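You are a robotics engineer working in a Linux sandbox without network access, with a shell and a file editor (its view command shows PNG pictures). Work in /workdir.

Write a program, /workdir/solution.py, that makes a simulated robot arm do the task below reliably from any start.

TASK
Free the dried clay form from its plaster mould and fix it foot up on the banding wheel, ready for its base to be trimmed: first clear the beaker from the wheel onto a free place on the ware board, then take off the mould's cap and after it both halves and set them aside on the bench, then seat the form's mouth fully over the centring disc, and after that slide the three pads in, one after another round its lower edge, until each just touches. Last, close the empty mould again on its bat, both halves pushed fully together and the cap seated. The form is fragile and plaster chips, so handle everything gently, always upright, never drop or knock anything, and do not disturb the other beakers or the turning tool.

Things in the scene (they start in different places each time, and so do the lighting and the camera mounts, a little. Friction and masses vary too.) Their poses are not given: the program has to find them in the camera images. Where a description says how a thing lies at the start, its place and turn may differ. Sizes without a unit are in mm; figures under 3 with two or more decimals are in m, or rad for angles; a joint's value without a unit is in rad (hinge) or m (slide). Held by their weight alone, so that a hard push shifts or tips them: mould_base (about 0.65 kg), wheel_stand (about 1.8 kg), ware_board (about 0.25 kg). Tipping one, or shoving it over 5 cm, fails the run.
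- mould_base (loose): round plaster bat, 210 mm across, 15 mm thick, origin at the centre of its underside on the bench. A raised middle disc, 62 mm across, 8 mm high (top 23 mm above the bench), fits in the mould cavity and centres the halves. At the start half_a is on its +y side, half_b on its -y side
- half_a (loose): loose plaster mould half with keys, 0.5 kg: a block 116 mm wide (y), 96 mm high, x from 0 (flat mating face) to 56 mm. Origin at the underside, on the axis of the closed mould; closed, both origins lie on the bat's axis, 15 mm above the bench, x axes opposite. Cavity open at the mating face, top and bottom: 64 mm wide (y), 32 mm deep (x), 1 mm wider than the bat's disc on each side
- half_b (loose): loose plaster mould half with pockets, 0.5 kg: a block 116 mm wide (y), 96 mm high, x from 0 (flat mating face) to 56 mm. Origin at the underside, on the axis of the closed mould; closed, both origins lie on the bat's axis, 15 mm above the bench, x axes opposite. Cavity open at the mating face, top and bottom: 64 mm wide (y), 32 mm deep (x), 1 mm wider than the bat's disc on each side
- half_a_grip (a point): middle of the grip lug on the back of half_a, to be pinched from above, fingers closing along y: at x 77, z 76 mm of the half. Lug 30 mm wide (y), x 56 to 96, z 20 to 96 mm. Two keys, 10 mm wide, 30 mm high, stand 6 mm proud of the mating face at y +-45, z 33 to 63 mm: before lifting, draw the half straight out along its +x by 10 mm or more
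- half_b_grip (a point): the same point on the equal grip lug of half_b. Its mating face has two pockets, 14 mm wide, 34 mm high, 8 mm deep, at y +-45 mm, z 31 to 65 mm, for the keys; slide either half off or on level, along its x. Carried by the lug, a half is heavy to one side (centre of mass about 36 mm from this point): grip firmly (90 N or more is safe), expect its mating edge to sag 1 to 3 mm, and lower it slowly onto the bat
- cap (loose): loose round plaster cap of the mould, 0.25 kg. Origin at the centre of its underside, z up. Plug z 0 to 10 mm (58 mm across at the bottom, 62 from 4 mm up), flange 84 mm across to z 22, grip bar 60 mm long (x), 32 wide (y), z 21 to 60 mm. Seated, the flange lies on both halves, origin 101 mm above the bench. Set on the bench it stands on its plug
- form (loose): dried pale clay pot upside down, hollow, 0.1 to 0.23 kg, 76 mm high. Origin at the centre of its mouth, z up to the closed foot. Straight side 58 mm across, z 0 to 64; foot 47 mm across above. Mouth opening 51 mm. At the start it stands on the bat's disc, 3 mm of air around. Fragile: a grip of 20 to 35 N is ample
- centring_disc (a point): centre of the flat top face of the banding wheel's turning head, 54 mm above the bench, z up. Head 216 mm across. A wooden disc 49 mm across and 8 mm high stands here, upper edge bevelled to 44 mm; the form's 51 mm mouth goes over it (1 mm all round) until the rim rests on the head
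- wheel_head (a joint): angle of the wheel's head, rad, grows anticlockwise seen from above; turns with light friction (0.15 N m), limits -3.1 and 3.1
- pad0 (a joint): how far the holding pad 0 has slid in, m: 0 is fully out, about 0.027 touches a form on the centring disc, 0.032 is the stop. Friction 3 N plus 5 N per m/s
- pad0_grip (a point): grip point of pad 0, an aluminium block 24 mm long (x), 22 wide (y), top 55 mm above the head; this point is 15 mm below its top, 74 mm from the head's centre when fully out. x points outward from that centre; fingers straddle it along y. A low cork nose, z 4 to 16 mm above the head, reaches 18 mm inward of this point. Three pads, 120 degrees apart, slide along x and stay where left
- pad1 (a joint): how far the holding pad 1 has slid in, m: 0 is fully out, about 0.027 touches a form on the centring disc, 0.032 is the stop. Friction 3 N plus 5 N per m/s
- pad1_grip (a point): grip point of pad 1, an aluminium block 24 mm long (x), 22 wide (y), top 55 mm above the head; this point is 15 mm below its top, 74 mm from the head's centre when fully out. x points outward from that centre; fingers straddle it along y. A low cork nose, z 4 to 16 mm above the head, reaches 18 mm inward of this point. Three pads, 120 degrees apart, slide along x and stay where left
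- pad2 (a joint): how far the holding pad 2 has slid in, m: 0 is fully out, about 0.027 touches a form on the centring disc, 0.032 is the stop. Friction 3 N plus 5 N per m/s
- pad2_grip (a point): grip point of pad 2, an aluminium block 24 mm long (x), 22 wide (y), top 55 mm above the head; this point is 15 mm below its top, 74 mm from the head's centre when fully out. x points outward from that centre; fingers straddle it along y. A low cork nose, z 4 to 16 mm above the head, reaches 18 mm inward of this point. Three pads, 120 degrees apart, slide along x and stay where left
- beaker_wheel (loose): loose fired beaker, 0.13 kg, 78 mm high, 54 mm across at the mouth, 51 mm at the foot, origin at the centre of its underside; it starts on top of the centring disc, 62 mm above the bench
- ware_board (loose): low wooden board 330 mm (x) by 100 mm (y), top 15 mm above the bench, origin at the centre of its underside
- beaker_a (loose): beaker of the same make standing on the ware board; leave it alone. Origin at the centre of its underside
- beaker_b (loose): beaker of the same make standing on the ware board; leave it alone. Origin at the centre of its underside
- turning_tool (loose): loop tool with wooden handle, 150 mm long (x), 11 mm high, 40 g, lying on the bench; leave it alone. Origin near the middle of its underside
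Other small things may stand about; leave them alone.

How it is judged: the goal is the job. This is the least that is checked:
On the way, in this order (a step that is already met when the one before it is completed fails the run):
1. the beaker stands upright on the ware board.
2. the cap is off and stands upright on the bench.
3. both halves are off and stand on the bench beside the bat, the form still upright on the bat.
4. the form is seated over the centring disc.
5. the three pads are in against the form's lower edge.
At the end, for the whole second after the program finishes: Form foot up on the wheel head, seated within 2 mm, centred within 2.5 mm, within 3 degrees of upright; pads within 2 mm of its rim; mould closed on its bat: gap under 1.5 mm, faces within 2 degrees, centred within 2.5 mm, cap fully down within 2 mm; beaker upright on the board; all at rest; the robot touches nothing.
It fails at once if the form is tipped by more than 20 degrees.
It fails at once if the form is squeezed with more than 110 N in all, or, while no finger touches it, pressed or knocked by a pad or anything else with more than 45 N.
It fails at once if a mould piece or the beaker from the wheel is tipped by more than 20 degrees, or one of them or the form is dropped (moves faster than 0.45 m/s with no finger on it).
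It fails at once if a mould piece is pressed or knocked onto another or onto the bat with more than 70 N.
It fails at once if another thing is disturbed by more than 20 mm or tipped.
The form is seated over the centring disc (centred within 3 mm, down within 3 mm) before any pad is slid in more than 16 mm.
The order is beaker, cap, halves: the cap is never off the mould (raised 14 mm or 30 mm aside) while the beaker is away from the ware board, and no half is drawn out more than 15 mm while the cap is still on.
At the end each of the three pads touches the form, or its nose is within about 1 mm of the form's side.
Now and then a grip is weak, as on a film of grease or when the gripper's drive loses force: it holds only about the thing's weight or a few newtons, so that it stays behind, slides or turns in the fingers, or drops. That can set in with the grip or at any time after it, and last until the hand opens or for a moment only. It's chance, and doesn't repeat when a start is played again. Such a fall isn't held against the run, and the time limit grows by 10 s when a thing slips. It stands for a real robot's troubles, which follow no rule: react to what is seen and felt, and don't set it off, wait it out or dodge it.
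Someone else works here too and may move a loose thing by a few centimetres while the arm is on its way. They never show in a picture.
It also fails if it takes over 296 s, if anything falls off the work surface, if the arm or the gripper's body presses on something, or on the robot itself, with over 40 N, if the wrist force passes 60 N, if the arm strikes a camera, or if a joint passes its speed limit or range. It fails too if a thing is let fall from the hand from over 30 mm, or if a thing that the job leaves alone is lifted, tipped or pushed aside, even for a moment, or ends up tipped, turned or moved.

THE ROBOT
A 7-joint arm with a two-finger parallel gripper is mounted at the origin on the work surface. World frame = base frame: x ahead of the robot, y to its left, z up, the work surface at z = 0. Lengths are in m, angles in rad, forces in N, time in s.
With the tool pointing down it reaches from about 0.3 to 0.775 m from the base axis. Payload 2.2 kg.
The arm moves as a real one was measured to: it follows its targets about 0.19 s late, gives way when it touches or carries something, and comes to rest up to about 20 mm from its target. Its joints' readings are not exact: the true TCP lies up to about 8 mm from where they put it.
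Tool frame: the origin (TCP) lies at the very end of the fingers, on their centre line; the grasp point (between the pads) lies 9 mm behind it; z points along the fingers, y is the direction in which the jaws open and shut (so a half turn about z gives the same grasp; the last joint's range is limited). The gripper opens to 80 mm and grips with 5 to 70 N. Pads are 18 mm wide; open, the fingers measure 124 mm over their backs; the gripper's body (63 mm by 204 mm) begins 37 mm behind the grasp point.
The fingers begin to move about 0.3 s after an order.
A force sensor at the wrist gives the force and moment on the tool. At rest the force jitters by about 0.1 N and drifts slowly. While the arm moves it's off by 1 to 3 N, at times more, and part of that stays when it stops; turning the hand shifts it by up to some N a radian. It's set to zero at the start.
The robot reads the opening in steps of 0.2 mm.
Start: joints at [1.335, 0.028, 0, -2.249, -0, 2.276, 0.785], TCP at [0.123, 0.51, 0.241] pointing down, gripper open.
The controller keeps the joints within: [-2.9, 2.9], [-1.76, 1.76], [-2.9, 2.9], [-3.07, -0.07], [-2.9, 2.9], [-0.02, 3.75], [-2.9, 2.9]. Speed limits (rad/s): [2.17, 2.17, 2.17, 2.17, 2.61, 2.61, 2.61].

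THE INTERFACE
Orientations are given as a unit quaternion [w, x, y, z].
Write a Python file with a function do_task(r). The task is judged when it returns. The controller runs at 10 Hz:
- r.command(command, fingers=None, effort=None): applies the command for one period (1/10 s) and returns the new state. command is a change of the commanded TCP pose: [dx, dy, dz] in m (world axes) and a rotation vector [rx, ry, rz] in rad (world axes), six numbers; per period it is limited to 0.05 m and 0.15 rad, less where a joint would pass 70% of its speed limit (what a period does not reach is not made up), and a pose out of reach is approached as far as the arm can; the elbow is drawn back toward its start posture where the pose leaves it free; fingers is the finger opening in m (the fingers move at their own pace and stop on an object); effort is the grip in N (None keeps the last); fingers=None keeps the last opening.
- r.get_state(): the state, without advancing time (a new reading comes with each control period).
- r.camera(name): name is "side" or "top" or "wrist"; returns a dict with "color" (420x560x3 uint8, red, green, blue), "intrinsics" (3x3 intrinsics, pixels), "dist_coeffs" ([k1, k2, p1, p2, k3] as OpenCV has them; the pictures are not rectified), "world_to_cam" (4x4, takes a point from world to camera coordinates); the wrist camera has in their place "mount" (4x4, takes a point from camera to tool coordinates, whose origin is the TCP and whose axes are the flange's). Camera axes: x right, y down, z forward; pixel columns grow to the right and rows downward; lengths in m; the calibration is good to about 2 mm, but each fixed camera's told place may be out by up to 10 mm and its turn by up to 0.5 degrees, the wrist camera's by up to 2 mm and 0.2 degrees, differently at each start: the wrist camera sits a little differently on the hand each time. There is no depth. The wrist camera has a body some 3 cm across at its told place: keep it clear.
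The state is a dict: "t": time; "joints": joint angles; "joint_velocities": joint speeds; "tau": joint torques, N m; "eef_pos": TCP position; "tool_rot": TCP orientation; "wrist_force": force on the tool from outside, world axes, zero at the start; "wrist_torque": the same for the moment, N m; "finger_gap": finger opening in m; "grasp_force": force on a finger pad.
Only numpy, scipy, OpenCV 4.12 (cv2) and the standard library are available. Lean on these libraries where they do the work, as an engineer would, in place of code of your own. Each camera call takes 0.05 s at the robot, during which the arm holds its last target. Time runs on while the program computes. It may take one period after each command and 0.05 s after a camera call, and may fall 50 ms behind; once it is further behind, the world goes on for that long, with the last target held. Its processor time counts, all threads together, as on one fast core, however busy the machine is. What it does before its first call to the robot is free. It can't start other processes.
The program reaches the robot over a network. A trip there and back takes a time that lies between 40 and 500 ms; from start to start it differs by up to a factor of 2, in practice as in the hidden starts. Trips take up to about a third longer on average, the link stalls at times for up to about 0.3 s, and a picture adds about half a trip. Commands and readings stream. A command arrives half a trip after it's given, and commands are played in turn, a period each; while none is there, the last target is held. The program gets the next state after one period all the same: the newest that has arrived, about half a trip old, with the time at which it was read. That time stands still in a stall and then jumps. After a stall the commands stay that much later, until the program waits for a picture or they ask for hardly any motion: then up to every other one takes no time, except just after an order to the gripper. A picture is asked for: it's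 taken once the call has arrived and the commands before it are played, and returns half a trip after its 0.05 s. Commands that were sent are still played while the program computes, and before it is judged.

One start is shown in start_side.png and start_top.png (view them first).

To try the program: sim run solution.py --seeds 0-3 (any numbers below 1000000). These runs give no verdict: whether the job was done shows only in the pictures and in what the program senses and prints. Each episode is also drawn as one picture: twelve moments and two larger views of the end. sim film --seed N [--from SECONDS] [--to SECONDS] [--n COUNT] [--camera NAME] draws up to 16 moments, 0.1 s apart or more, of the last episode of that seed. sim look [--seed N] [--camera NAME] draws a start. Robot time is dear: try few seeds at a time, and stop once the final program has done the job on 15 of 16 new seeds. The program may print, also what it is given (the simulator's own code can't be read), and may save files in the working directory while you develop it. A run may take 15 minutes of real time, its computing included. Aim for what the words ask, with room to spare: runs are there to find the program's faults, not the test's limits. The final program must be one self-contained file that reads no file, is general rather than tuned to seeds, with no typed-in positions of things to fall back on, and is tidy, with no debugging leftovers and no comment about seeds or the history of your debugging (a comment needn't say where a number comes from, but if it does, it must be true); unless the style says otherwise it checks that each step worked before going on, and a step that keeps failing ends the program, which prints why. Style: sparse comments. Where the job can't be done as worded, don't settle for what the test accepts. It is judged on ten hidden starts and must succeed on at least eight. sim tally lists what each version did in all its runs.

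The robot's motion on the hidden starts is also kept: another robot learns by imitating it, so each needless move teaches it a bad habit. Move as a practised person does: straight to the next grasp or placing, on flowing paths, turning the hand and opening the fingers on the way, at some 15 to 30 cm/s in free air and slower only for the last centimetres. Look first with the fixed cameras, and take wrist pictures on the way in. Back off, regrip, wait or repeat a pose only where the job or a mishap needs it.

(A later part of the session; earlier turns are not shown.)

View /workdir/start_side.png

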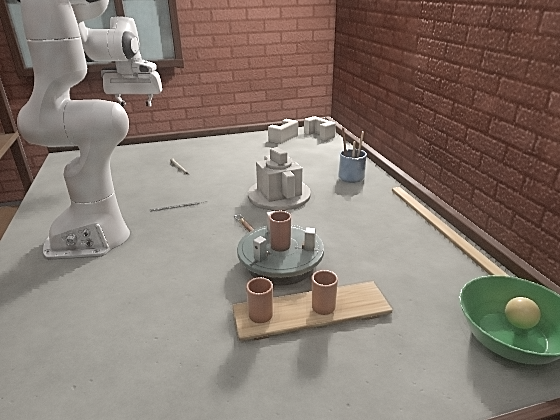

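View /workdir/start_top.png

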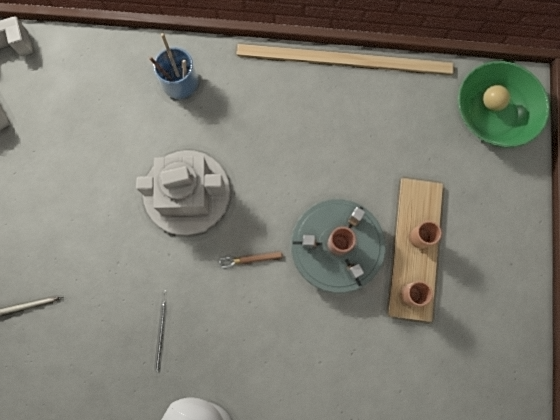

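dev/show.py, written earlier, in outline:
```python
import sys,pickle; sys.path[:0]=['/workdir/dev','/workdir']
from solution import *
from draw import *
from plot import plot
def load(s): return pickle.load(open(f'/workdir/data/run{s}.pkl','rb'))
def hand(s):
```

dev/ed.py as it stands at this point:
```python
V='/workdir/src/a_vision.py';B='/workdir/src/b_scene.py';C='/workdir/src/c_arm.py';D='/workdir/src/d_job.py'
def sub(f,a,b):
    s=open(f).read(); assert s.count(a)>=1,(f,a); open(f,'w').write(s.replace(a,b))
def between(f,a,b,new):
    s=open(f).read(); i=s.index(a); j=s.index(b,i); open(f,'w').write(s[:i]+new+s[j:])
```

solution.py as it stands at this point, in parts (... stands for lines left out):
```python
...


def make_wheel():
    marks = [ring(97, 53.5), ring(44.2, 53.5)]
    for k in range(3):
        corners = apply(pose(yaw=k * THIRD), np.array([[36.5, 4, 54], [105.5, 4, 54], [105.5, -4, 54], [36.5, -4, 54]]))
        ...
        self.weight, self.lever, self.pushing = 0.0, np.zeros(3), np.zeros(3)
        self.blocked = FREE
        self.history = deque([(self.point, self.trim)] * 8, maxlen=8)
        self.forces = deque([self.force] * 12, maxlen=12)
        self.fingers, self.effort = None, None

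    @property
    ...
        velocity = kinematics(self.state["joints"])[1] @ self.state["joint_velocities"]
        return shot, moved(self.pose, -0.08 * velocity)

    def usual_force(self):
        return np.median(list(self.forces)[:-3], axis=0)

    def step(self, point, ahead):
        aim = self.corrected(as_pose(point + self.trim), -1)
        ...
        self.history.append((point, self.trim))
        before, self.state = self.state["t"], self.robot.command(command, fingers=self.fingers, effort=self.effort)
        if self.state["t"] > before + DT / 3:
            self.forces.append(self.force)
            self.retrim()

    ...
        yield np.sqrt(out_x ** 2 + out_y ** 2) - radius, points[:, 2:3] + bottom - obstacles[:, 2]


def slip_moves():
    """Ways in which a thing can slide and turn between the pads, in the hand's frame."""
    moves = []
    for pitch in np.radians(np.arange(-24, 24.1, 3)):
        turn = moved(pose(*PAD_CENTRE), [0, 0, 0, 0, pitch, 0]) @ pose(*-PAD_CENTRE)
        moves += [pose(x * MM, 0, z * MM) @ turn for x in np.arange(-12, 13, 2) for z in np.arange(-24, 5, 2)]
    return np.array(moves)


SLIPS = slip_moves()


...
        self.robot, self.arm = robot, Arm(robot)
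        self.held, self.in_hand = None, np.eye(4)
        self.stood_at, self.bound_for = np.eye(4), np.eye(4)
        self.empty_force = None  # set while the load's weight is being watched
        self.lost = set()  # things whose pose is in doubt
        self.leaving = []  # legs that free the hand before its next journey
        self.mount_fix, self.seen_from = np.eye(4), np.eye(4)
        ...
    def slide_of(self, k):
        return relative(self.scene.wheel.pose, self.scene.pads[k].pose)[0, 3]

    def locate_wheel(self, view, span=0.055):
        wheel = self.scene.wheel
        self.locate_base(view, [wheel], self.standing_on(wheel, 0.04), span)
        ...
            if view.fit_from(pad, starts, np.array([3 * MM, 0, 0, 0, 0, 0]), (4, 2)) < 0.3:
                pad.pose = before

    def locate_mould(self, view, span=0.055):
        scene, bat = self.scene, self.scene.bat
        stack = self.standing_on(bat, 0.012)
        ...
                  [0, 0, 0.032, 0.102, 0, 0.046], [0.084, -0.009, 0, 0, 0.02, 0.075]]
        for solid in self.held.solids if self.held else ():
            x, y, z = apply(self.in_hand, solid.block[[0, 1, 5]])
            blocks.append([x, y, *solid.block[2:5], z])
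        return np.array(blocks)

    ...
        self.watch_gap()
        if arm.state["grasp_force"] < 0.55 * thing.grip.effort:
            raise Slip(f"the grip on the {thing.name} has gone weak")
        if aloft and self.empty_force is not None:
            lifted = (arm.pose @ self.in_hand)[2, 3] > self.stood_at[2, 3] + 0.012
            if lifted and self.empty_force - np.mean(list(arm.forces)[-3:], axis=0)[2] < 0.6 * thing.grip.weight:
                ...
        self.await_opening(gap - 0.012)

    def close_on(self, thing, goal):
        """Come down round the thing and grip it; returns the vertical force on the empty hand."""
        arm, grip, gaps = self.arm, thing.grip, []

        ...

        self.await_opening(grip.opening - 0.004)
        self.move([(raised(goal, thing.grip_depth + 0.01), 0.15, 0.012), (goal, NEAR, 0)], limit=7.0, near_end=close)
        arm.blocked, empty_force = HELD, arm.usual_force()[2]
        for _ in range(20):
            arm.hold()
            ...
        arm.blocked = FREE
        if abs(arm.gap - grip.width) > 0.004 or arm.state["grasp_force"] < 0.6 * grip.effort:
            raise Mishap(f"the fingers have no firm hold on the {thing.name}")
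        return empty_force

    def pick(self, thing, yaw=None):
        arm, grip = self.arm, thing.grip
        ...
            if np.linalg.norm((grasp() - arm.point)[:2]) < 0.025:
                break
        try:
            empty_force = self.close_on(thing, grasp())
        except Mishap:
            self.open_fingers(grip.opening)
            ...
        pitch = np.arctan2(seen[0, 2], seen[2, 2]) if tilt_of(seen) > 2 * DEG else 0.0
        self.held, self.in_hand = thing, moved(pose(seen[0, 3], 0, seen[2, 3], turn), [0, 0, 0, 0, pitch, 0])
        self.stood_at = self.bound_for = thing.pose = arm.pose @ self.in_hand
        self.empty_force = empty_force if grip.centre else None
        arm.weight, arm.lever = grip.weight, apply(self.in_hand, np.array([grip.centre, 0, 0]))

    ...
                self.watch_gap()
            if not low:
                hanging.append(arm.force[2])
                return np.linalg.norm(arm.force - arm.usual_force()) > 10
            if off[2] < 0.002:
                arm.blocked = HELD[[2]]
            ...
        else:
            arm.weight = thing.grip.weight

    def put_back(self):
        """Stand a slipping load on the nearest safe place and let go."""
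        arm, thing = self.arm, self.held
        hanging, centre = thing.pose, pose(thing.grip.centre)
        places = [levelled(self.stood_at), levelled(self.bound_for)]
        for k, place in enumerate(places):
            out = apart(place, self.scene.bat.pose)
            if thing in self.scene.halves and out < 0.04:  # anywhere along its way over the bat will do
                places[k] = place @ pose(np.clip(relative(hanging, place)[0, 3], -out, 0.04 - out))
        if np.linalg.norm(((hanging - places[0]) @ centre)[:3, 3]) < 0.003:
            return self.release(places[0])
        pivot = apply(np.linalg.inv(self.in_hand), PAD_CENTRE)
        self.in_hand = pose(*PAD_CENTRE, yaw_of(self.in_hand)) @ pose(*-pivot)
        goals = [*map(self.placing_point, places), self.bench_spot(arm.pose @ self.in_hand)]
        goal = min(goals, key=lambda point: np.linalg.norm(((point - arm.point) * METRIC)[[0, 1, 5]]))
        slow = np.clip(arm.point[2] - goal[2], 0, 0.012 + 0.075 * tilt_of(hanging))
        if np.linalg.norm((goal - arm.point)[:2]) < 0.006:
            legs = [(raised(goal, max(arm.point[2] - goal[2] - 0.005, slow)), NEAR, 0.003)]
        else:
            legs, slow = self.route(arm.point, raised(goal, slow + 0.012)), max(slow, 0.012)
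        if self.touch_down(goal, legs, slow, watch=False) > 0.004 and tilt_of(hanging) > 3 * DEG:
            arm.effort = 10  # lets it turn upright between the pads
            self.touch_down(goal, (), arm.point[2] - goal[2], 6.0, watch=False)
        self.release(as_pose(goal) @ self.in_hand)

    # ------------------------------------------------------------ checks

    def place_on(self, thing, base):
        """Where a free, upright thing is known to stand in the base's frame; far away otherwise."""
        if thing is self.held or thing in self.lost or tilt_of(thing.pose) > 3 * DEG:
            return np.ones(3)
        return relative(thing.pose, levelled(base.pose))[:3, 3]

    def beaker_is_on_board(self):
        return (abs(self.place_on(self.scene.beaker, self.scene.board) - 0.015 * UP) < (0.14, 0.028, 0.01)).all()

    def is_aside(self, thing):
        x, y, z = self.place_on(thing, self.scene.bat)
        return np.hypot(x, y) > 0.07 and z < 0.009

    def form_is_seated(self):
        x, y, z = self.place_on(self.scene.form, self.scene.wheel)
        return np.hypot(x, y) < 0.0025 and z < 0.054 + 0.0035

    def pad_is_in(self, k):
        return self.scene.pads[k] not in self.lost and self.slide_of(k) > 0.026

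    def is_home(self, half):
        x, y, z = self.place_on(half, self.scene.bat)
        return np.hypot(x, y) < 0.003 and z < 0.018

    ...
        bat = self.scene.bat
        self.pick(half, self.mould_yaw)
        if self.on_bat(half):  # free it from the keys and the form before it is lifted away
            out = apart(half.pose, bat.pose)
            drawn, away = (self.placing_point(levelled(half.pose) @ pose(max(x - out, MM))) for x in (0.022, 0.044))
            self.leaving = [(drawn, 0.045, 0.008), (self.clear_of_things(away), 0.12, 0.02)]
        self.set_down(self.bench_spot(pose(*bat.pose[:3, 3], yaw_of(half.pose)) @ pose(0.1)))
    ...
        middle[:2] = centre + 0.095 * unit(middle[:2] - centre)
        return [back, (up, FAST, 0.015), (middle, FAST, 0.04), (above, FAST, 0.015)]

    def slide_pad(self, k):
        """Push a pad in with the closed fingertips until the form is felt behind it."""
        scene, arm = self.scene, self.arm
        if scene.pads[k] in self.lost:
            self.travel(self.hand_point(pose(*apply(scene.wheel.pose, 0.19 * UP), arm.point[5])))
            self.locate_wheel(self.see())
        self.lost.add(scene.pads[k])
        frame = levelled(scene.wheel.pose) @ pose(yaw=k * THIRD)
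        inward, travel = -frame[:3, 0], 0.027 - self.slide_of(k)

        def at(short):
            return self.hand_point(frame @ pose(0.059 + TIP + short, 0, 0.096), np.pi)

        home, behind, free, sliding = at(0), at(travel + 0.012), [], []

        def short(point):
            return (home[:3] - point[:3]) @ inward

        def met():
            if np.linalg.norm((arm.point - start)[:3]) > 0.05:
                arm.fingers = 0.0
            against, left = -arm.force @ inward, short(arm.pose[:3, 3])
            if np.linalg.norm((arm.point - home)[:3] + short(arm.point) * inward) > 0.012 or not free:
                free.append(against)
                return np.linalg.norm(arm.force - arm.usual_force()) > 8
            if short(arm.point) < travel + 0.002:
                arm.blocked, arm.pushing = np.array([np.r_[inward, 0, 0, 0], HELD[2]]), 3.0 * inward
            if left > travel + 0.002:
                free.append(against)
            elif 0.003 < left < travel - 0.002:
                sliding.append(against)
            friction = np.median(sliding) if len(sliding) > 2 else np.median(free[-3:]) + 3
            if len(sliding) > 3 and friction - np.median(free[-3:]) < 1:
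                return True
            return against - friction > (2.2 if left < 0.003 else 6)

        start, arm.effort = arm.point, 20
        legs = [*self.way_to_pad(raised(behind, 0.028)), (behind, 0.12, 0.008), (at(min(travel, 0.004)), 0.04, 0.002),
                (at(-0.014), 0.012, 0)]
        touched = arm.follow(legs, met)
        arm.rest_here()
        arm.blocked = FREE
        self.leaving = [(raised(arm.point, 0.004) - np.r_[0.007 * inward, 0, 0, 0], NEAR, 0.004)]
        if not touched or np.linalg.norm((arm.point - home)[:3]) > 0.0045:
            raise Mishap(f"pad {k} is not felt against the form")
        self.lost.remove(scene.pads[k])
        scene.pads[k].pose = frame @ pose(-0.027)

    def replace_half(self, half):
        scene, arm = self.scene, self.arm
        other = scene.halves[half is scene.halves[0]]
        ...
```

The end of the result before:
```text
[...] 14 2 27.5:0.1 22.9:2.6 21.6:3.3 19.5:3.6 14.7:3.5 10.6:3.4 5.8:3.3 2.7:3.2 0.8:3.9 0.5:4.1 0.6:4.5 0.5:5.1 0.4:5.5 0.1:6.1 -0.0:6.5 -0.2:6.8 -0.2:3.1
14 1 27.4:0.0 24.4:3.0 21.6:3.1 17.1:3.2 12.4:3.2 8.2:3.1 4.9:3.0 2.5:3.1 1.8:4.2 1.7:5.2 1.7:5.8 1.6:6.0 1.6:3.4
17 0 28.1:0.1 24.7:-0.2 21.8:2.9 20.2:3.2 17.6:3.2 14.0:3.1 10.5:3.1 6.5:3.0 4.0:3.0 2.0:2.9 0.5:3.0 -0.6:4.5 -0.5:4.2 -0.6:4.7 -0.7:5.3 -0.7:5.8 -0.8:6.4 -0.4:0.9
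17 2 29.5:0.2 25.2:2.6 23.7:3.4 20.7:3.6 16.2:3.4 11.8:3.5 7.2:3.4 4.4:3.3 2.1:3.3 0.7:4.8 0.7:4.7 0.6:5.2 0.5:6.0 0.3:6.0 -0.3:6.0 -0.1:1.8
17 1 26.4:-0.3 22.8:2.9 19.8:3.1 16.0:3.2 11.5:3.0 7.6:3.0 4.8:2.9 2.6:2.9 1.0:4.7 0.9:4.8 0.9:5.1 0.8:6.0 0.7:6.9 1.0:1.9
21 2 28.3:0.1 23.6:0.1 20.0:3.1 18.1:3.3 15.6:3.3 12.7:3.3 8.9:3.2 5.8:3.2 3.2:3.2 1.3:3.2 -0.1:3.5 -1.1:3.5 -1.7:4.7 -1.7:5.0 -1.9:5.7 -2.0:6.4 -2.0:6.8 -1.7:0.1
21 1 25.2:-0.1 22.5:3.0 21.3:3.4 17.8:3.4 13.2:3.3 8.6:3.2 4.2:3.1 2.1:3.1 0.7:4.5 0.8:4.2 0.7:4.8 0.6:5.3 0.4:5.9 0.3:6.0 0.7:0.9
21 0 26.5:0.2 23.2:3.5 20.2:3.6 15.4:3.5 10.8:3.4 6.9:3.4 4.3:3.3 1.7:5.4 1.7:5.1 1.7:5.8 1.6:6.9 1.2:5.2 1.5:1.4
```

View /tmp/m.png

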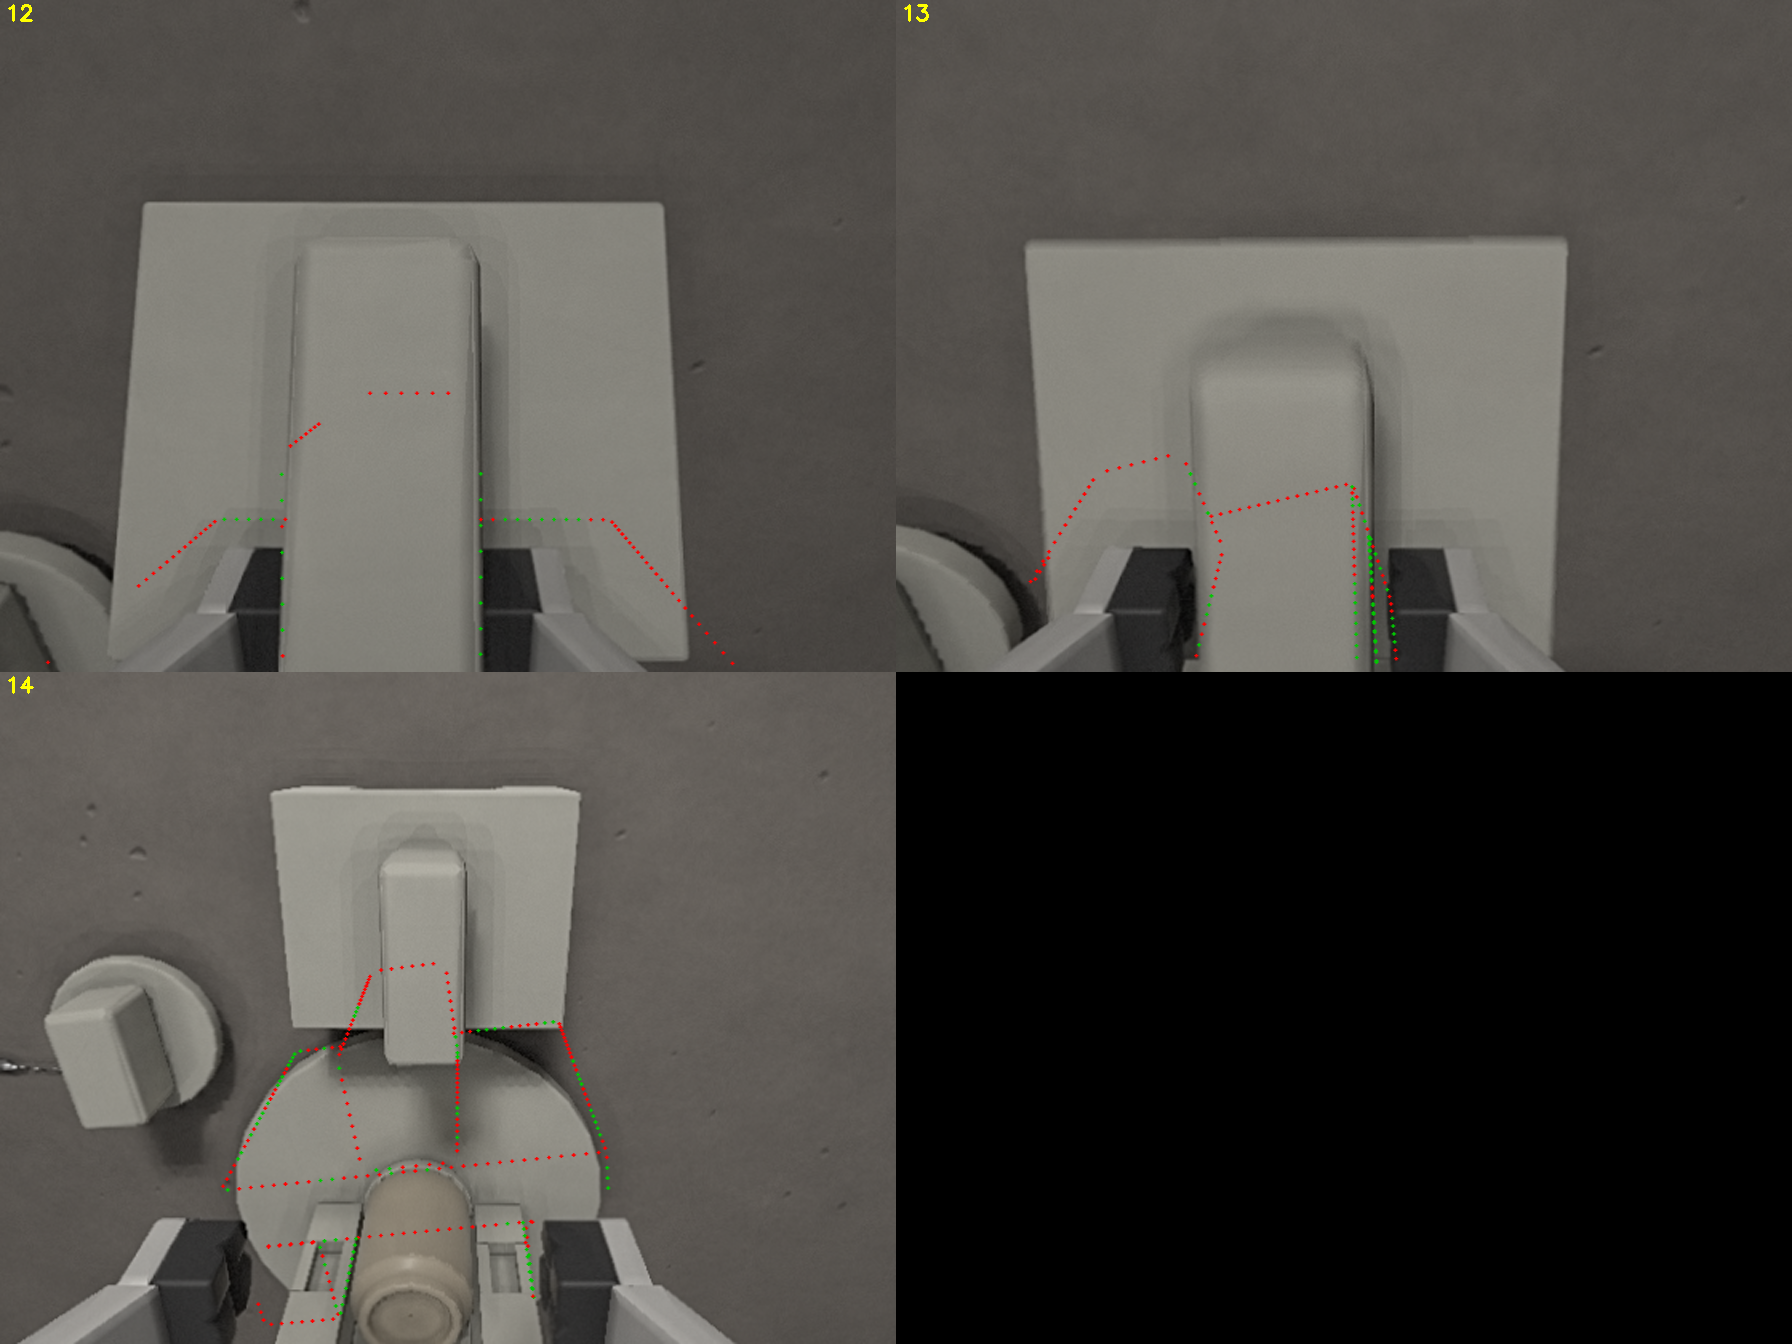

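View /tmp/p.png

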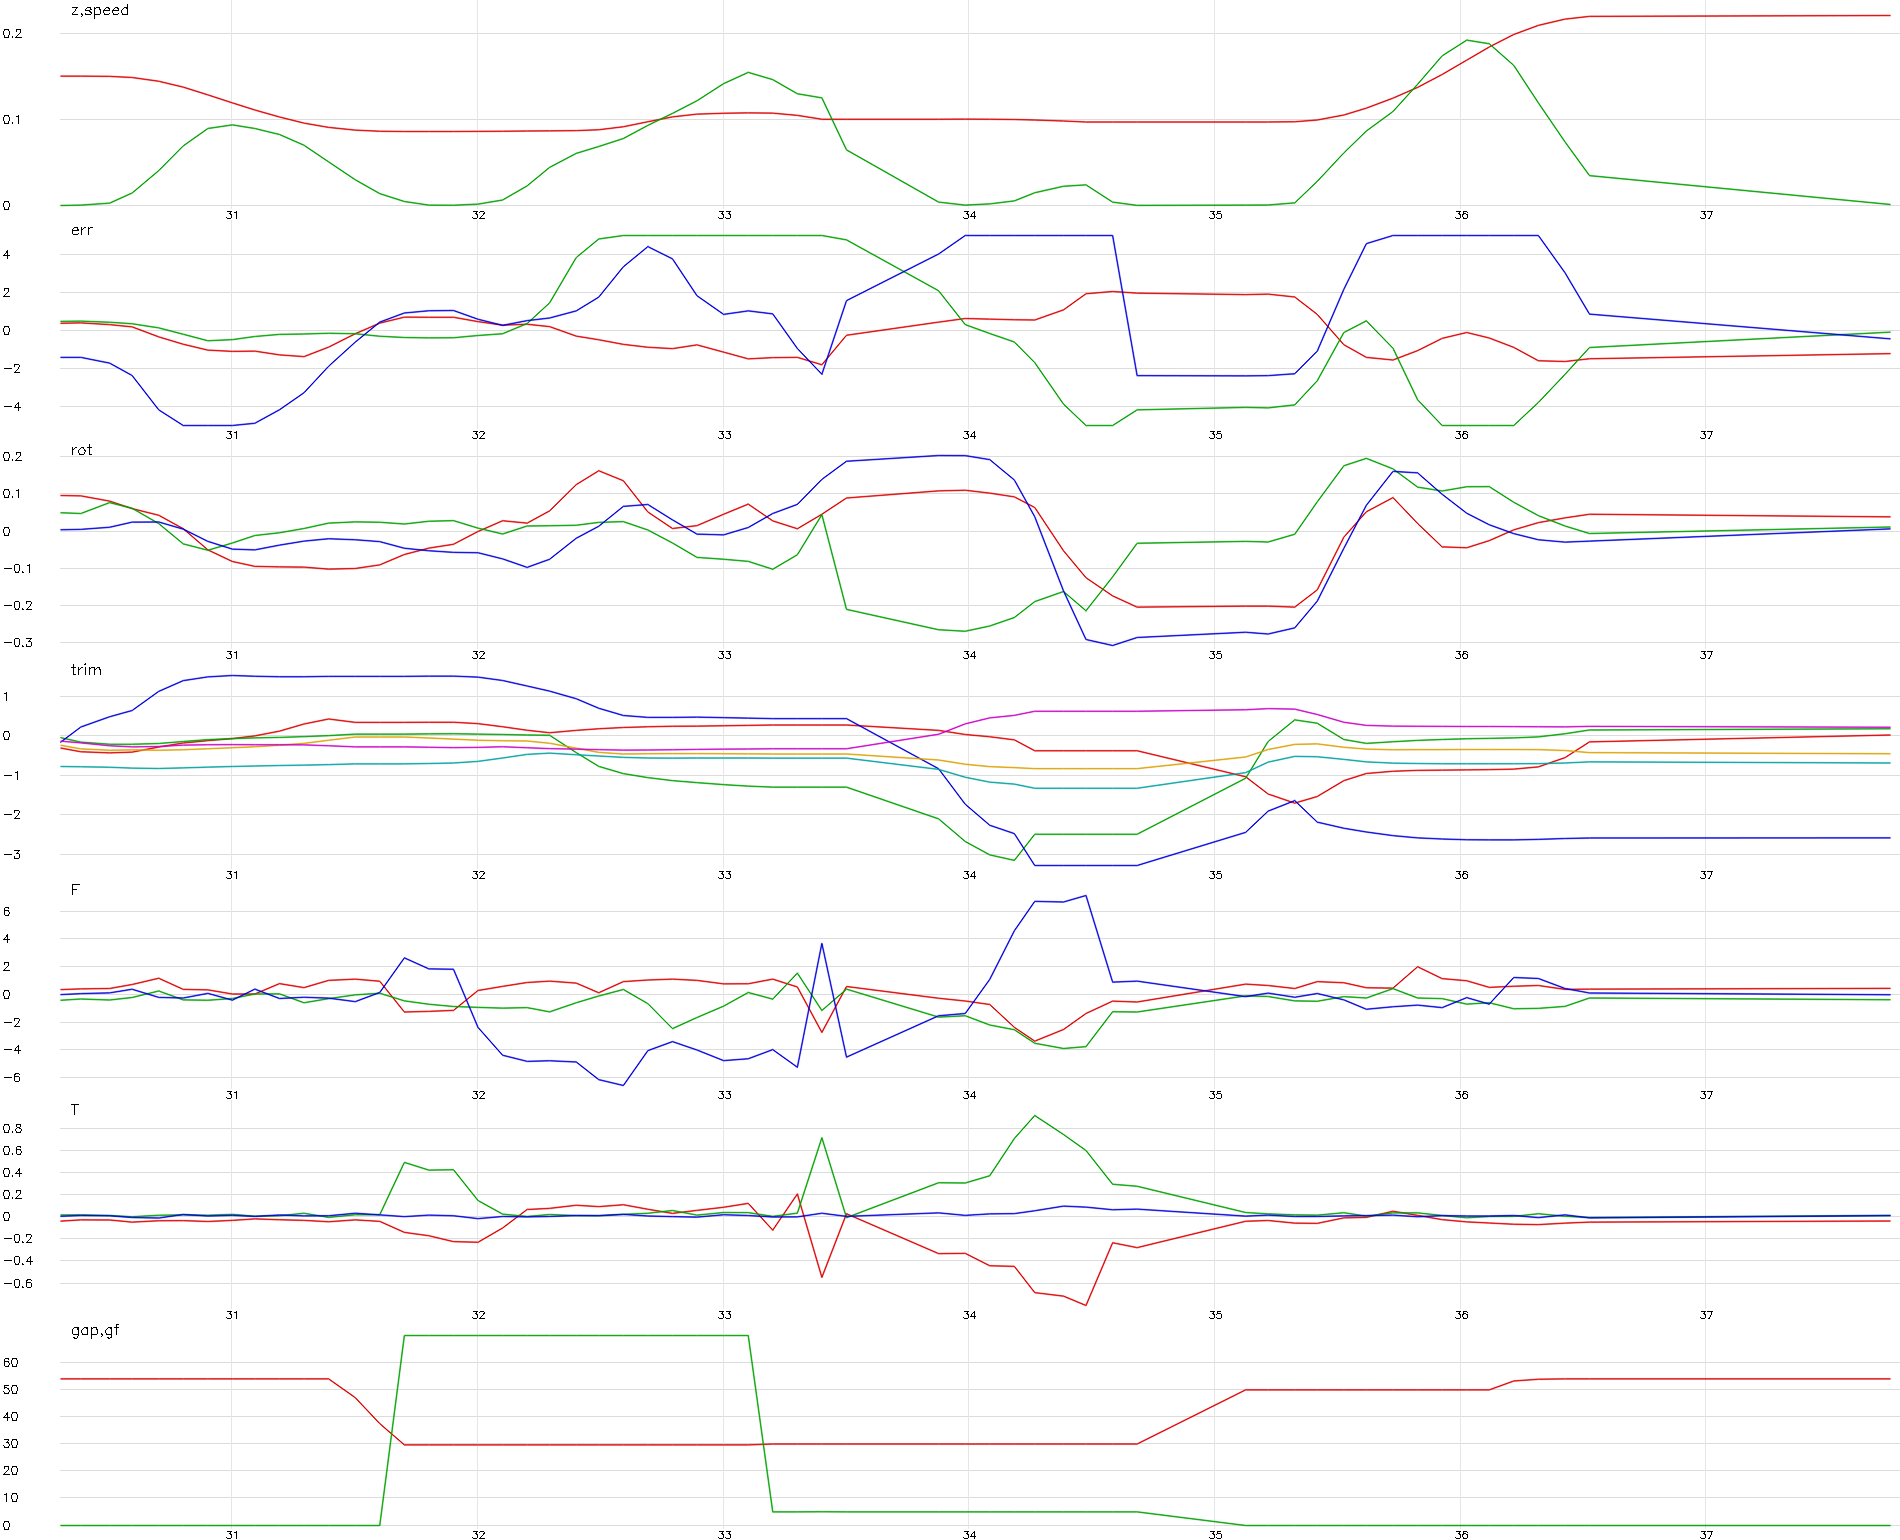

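```bash
cd /workdir && cat > /tmp/t10.py <<'E'
import sys; sys.path.insert(0,'/workdir/dev')
from show import *
for s in (3,5,6,7,11,14,17,21,8):
    K=load(s)['ticks']; i=0
    while i<len(K):
        if K[i][6].startswith('half'):
            j=i
            while j<len(K) and K[j][6]==K[i][6]: j+=1
            z0=K[i][7][2,3]; T0=np.median([K[n][2]['wrist_torque'] for n in range(i-14,i-6)],axis=0); sg=1 if K[i][6]=='half a' else -1
            rows=[(np.array(k[2]['wrist_torque'])-T0)@k[7][:3,:3] for k in K[i:j] if k[7][2,3]>max(z0,K[j-1][7][2,3])+.004 or (k[7][2,3]>K[j-1][7][2,3]+.006 and apart(k[7],K[i][7])>.04)]
            if rows:
                r=np.array(rows); print(s,K[i][6],len(r),'y*sg med %.2f range %.2f %.2f | x range %.2f %.2f'%(np.median(r[:,1]*sg),(r[:,1]*sg).min(),(r[:,1]*sg).max(),r[:,0].min(),r[:,0].max()), (r[:,1]*sg).round(2) if s in(5,8) and sg>0 else '')
            i=j
        else: i+=1
E
python3 /tmp/t10.py
```

```text
3 half a 14 y*sg med -0.16 range -0.26 -0.08 | x range -0.04 0.01 
3 half b 18 y*sg med -0.18 range -0.23 -0.13 | x range -0.07 0.13 
3 half a 17 y*sg med -0.18 range -0.28 -0.03 | x range -0.02 0.07 
3 half b 22 y*sg med -0.15 range -0.24 -0.09 | x range -0.13 0.10 
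5 half a 14 y*sg med -0.14 range -0.23 -0.07 | x range -0.02 0.04 [-0.14 -0.09 -0.07 -0.1  -0.12 -0.15 -0.18 -0.19 -0.19 -0.15 -0.23 -0.16 -0.13 -0.13]
5 half b 16 y*sg med -0.21 range -0.25 -0.12 | x range -0.09 0.11 
5 half a 41 y*sg med -0.14 range -0.36 0.67 | x range -0.20 0.74 [-0.24 -0.24 -0.2  -0.22 -0.21 -0.16 -0.09 -0.04 -0.05 -0.08 -0.13 -0.16 -0.17 -0.18 -0.19 -0.15 -0.14 -0.01  0.02  0.03  0.22 -0.17 -0.13 -0.1  -0.09 -0.17 -0.23 -0.16
  0.67  0.65 -0.04  0.13  0.11  0.05 -0.05 -0.12 -0.19 -0.26 -0.3  -0.32 -0.36]
5 half b 23 y*sg med -0.19 range -0.28 -0.09 | x range -0.11 0.07 
6 half a 14 y*sg med -0.15 range -0.24 -0.08 | x range -0.01 0.02 
6 half b 13 y*sg med -0.23 range -0.26 -0.10 | x range -0.06 0.02 
6 half a 19 y*sg med -0.16 range -0.23 -0.03 | x range -0.02 0.03 
6 half b 20 y*sg med -0.24 range -0.32 -0.03 | x range -0.12 0.06 
7 half a 14 y*sg med -0.17 range -0.28 -0.07 | x range -0.03 0.04 
7 half b 18 y*sg med -0.19 range -0.27 -0.07 | x range -0.07 0.03 
11 half a 15 y*sg med -0.18 range -0.25 -0.09 | x range -0.03 0.07 
11 half b 18 y*sg med -0.20 range -0.23 -0.18 | x range -0.17 0.12 
11 half a 19 y*sg med -0.17 range -0.28 -0.05 | x range -0.02 0.02 
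11 half b 24 y*sg med -0.18 range -0.21 -0.12 | x range -0.11 0.14 
14 half a 13 y*sg med -0.19 range -0.26 -0.10 | x range -0.05 0.01 
14 half b 17 y*sg med -0.19 range -0.26 -0.07 | x range -0.07 0.09 
14 half a 19 y*sg med -0.21 range -0.33 -0.07 | x range -0.06 0.01 
14 half b 21 y*sg med -0.18 range -0.26 -0.06 | x range -0.11 0.09 
17 half a 15 y*sg med -0.19 range -0.28 -0.11 | x range -0.02 0.02 
17 half b 28 y*sg med -0.18 range -0.28 -0.11 | x range -0.09 0.09 
17 half a 19 y*sg med -0.21 range -0.31 -0.05 | x range -0.09 0.01 
17 half b 32 y*sg med -0.18 range -0.29 -0.10 | x range -0.06 0.08 
21 half a 14 y*sg med -0.16 range -0.27 -0.08 | x range -0.04 0.02 
21 half b 18 y*sg med -0.23 range -0.29 -0.14 | x range -0.08 0.11 
21 half a 21 y*sg med -0.17 range -0.31 -0.07 | x range -0.03 0.03 
21 half b 27 y*sg med -0.19 range -0.31 -0.09 | x range -0.07 0.09 
8 half a 5 y*sg med -0.12 range -0.24 0.09 | x range -0.02 0.01 [-0.09 -0.12 -0.16  0.09 -0.24]
```

```bash
cd /workdir && python3 - <<'E'
import sys; sys.path.insert(0,'dev')
from ed import *
sub(V,'marks = [ring(97, 53.5), ring(44.2, 53.5)]','marks = [ring(97, 53.5)]')
# arm: torque
sub(C,'''        self.forces = deque([self.force] * 12, maxlen=12)
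''','''        self.felt = deque([np.r_[self.force, self.torque]] * 12, maxlen=12)
''')
sub(C,'''    @property
    def gap(''','''    @property
    def torque(self):
        return np.array(self.state["wrist_torque"])

    @property
    def gap(''')
sub(C,'''    def usual_force(self):
        return np.median(list(self.forces)[:-3], axis=0)
''','''    def usual(self):
        """Force and torque as they were a moment ago."""
        return np.median(list(self.felt)[:-3], axis=0)
''')
sub(C,"self.forces.append(self.force)","self.felt.append(np.r_[self.force, self.torque])")
sub(D,"arm.force - arm.usual_force()","arm.force - arm.usual()[:3]")
sub(D,"arm.blocked, empty_force = HELD, arm.usual_force()[2]","arm.blocked, unloaded = HELD, arm.usual()")
sub(D,"returns the vertical force on the empty hand","returns the force and torque on the empty hand")
sub(D,"        return empty_force\n","        return unloaded\n")
sub(D,"            empty_force = self.close_on","            unloaded = self.close_on")
sub(D,"self.empty_force = empty_force if grip.centre else None","self.unloaded, self.skim = unloaded if thing in self.scene.halves else None, 0.0")
sub(D,"        self.empty_force = None  # set while the load's weight is being watched\n","        self.unloaded = None  # the empty hand's readings, while those of the load are being watched\n        self.skim = 0.0  # how much closer than the hand the load may pass over things\n")
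between(D,"        if aloft and self.empty_force","    def move(",'''        lifted = (arm.pose @ self.in_hand - self.stood_at)[:3, 3]
        if aloft and self.unloaded is not None and (lifted[2] > 0.008 or np.linalg.norm(lifted) > 0.05):
            weight = self.unloaded[2] - np.mean(list(arm.felt)[-3:], axis=0)[2]
            torque = arm.torque - self.unloaded[3:] + np.cross(arm.pose[:3, :3] @ arm.lever, arm.weight * UP)
            if weight < 0.55 * thing.grip.weight or np.linalg.norm(torque) > 0.4:
                arm.weight = max(weight, 0.0)
                raise Mishap(f"{thing.name} does not hang freely")

''')
sub(D,"self.empty_force","self.unloaded")
sub(D,"blocks.append([x, y, *solid.block[2:5], z])","blocks.append([x, y, *solid.block[2:5], z + self.skim])")
sub(D,'''            out = apart(half.pose, bat.pose)
            drawn,''','''            out, self.skim = apart(half.pose, bat.pose), 0.01
            drawn,''')
between(D,"def slip_moves():","SLIPS =",'''def slip_moves():
    """Ways in which a thing can slide and turn between the pads, in the hand's frame."""
    moves = []
    for pitch in np.radians(np.arange(-54, 54.1, 3)):
        turn = moved(pose(*PAD_CENTRE), [0, 0, 0, 0, pitch, 0]) @ pose(*-PAD_CENTRE)
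        moves += [pose(x * MM, 0, z * MM) @ turn for x in np.arange(-10, 11, 2.5) for z in np.arange(-22.5, 3, 2.5)]
    return np.array(moves)


''')
between(D,"    def put_back(","    # ------------------------------------------------------------ checks",'''    def put_back(self):
        """Stand a slipping load on the nearest safe place and let go."""
        arm, thing, bat = self.arm, self.held, self.scene.bat
        hanging, slipped = thing.pose, self.in_hand
        places = [levelled(self.stood_at), levelled(self.bound_for)]
        for k, place in enumerate(places):
            out = apart(place, bat.pose)
            if thing in self.scene.halves and out < 0.04:  # anywhere along its way over the bat will do
                places[k] = place @ pose(np.clip(relative(hanging, place)[0, 3], -out, 0.04 - out))
        if np.linalg.norm(((hanging - places[0]) @ pose(thing.grip.centre))[:3, 3]) < 0.003:
            return self.release(places[0])

        pivot = apply(np.linalg.inv(slipped), PAD_CENTRE)
        self.in_hand = pose(*PAD_CENTRE, yaw_of(slipped)) @ pose(*-pivot)
        goals = [self.placing_point(T) for T in places if T[2, 3] < hanging[2, 3] + 0.003] + [self.bench_spot(hanging)]
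        upright = self.placing_point(levelled(hanging))
        goal = min(goals, key=lambda point: np.linalg.norm(((point - upright) * METRIC)[[0, 1, 5]]))
        place, swung = as_pose(goal) @ self.in_hand, max(upright[2] - arm.point[2], arm.point[2] - upright[2])
        goal[:2] += (arm.point - upright)[:2]
        slow = np.clip(arm.point[2] - goal[2], 0, 0.012 + swung)
        if np.linalg.norm((goal - arm.point)[:2]) < 0.006:
            legs = [(raised(goal, max(arm.point[2] - goal[2] - 0.005, slow)), NEAR, 0.003)]
        else:
            legs, slow = self.route(arm.point, raised(goal, max(slow, 0.02))), max(slow, 0.012)
        if self.touch_down(goal, legs, slow, watch=False) > 0.004 and thing in self.scene.halves:
            self.in_hand = slipped
            place = self.roll_upright(place[2, 3])
        self.release(place)

    def roll_upright(self, floor):
        """Lower a half that has swung in the fingers round the edge on which it stands; returns its pose."""
        arm, half = self.arm, self.held
        for effort in (half.grip.effort, 10, 5):
            self.measure_in_hand(self.see())
            place = pose(*half.pose[:2, 3], floor, yaw_of(half.pose))
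            tilt, pivot = tilt_of(half.pose), apply(np.linalg.inv(self.in_hand), PAD_CENTRE)
            if tilt < 3 * DEG:
                return place
            arc = [apply(place @ moved(np.eye(4), [0, 0, 0, 0, -share * tilt, 0]), pivot) - PAD_CENTRE
                   for share in (0.7, 0.4, 0.0)]
            arm.effort, usual = effort, arm.force
            jammed = arm.follow([(np.r_[point, arm.point[3:]], 0.04, 0.01) for point in arc],
                                lambda: np.linalg.norm(arm.force - usual) > 7)
            if not jammed:
                arm.hold(3)
            arm.rest_here()
        return place

''')
between(D,"    def slide_pad(","    def replace_half(",'''    def slide_pad(self, k):
        """Push a pad in with the closed fingertips until the form is felt behind it."""
        scene, arm, pad = self.scene, self.arm, self.scene.pads[k]
        if pad in self.lost:
            over = self.hand_point(pad.pose @ pose(0.06, 0, 0.19), np.pi)
            self.travel(as_point(as_pose(over) @ pose(-0.05), over[5]))
            self.locate_wheel(self.see(), slides=np.arange(0, 0.03, 0.004))
        self.lost.add(pad)
        frame = levelled(scene.wheel.pose) @ pose(yaw=k * THIRD)
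        inward, stroke = -frame[:3, 0], PAD_STROKE - self.slide_of(k)

        def at(short):
            return self.hand_point(frame @ pose(0.086 - PAD_STROKE + TIP + short, 0, 0.096), np.pi)

        start, home, behind, free, sliding = arm.point, at(0), at(stroke + 0.012), [], []

        def short(point):
            return (home[:3] - point[:3]) @ inward

        def met():
            if np.linalg.norm((arm.point - start)[:3]) > 0.05:
                arm.fingers = 0.0
            push, left = arm.torque @ np.cross(UP, inward) / SENSOR_ARM, short(arm.pose[:3, 3])  # steadier than the force
            if np.linalg.norm((arm.point - home)[:3] + short(arm.point) * inward) > 0.012 or not free:
                free.append(push)
                return np.linalg.norm(arm.force - arm.usual()[:3]) > 8
            if short(arm.point) < stroke + 0.002:
                arm.blocked, arm.pushing = np.array([np.r_[inward, 0, 0, 0], HELD[2]]), PAD_FRICTION * inward
            push -= np.median(free[-8:])
            friction = np.median(sliding) if len(sliding) > 2 else PAD_FRICTION + 0.4
            if left > 0.005 and push > 0.8 * PAD_FRICTION:
                sliding.append(push)
            return push > friction + (0.9 if left < 0.005 else 4) or left < -0.005

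        arm.effort = 20
        legs = [*self.way_to_pad(raised(behind, 0.028)), (behind, 0.12, 0.008), (at(min(stroke, 0.003)), 0.04, 0.002),
                (at(-0.014), 0.009, 0)]
        touched = arm.follow(legs, met)
        arm.rest_here()
        arm.blocked = FREE
        self.leaving = [(raised(arm.point, 0.004) - np.r_[0.007 * inward, 0, 0, 0], NEAR, 0.004)]
        if not touched or np.linalg.norm((arm.point - home)[:3]) > 0.005:
            raise Mishap(f"pad {k} is not felt against the form")
        self.lost.remove(pad)
        pad.pose = frame @ pose(-PAD_STROKE)

''')
sub(D,"TRIES = 5\n","PAD_STROKE, PAD_FRICTION = 0.027, 3.0\nSENSOR_ARM = 0.2  # lever of a sideways push at the fingertips, as the wrist sensor has it\nTRIES = 5\n")
sub(D,"return self.scene.pads[k] not in self.lost and self.slide_of(k) > 0.026","return self.scene.pads[k] not in self.lost and self.slide_of(k) > PAD_STROKE - MM")
between(D,"    def locate_wheel(","    def locate_mould(",'''    def locate_wheel(self, view, span=0.055, slides=()):
        wheel = self.scene.wheel
        self.locate_base(view, [wheel], self.standing_on(wheel, 0.04), span)
        for k, pad in enumerate(self.scene.pads):
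            before = pad.pose
            tried = np.clip(np.r_[self.slide_of(k) + np.array([-4, 0, 4]) * MM, slides], 0, PAD_STROKE)
            starts = [wheel.pose @ pose(yaw=k * THIRD) @ pose(-slide) for slide in tried]
            if view.fit_from(pad, starts, np.array([3 * MM, 0, 0, 0, 0, 0]), (4, 2)) < 0.3:
                pad.pose = before

''')
E
cat src/a_vision.py src/b_scene.py src/c_arm.py src/d_job.py > solution.py
cat > /tmp/t11.py <<'E'
import sys,time; sys.path.insert(0,'/workdir/dev')
from show import *
for s in (8,3,5,11,21,14):
  for i,rec in enumerate(load(s)['views']):
    if not rec['held'] or (s==8 and i!=12): continue
    S,v,sh=rebuild(rec,False); j=Job.__new__(Job); j.held=[t for t in S.things if t.name==rec['held']][0]
    j.seen_from=v.blockers[0].pose@FLIP; j.in_hand=relative(j.held.pose,j.seen_from)
    t=time.time(); r=j.measure_in_hand(v); print(s,i,rec['held'],'%.1f mm %.1f deg %.2fs'%(r[0]*1e3,r[1]/DEG,time.time()-t))
E
OMP_NUM_THREADS=1 python3 /tmp/t11.py
```

```text
8 12 half a 4.8 mm 57.2 deg 0.12s
3 3 beaker 3.2 mm 0.2 deg 0.09s
3 12 form 0.3 mm 0.6 deg 0.09s
3 13 form 0.1 mm 0.0 deg 0.08s
3 16 half a inf mm inf deg 0.09s
3 19 half a 0.8 mm 0.2 deg 0.07s
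3 20 half a 0.1 mm 0.3 deg 0.07s
3 23 half b 1.3 mm 0.7 deg 0.09s
3 24 half b 0.1 mm 0.0 deg 0.09s
3 27 half a 0.5 mm 0.1 deg 0.07s
3 30 cap inf mm inf deg 0.07s
3 33 cap 0.9 mm 1.8 deg 0.06s
5 3 beaker 2.8 mm 0.0 deg 0.07s
5 12 form 0.7 mm 0.2 deg 0.07s
5 13 form 0.1 mm 0.0 deg 0.07s
5 16 half a 0.3 mm 0.6 deg 0.09s
5 17 half a 2.1 mm 8.1 deg 0.09s
5 18 half a 0.2 mm 0.2 deg 0.08s
5 21 half a 0.8 mm 0.0 deg 0.08s
5 24 half b 1.1 mm 0.4 deg 0.09s
5 25 half b 0.4 mm 0.5 deg 0.10s
5 28 cap 0.6 mm 0.5 deg 0.07s
11 3 beaker 2.0 mm 0.0 deg 0.08s
11 12 form 0.4 mm 0.3 deg 0.07s
11 13 form 0.2 mm 0.1 deg 0.07s
11 16 half a 0.3 mm 0.0 deg 0.07s
11 17 half a 0.5 mm 0.3 deg 0.08s
11 20 half b 1.0 mm 0.3 deg 0.10s
11 21 half b 0.2 mm 0.4 deg 0.10s
11 24 cap 3.2 mm 0.9 deg 0.08s
11 27 cap 0.2 mm 0.7 deg 0.07s
21 3 beaker 1.5 mm 0.0 deg 0.07s
21 12 form 1.2 mm 0.4 deg 0.08s
21 13 form 0.3 mm 0.1 deg 0.07s
21 16 half a 11.3 mm 0.1 deg 0.08s
21 19 half a 1.0 mm 0.2 deg 0.07s
21 20 half a 0.5 mm 0.3 deg 0.07s
21 23 half b 1.6 mm 0.4 deg 0.09s
21 24 half b 0.1 mm 0.0 deg 0.10s
21 27 cap 0.5 mm 0.5 deg 0.07s
14 3 beaker 2.4 mm 0.1 deg 0.08s
14 12 form 1.0 mm 0.4 deg 0.08s
14 13 form 0.2 mm 0.1 deg 0.09s
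14 16 half a 0.4 mm 0.4 deg 0.08s
14 17 half a 0.3 mm 0.2 deg 0.08s
14 20 half b 1.9 mm 0.7 deg 0.11s
14 21 half b 0.3 mm 0.3 deg 0.10s
14 24 cap 0.4 mm 0.7 deg 0.07s
```

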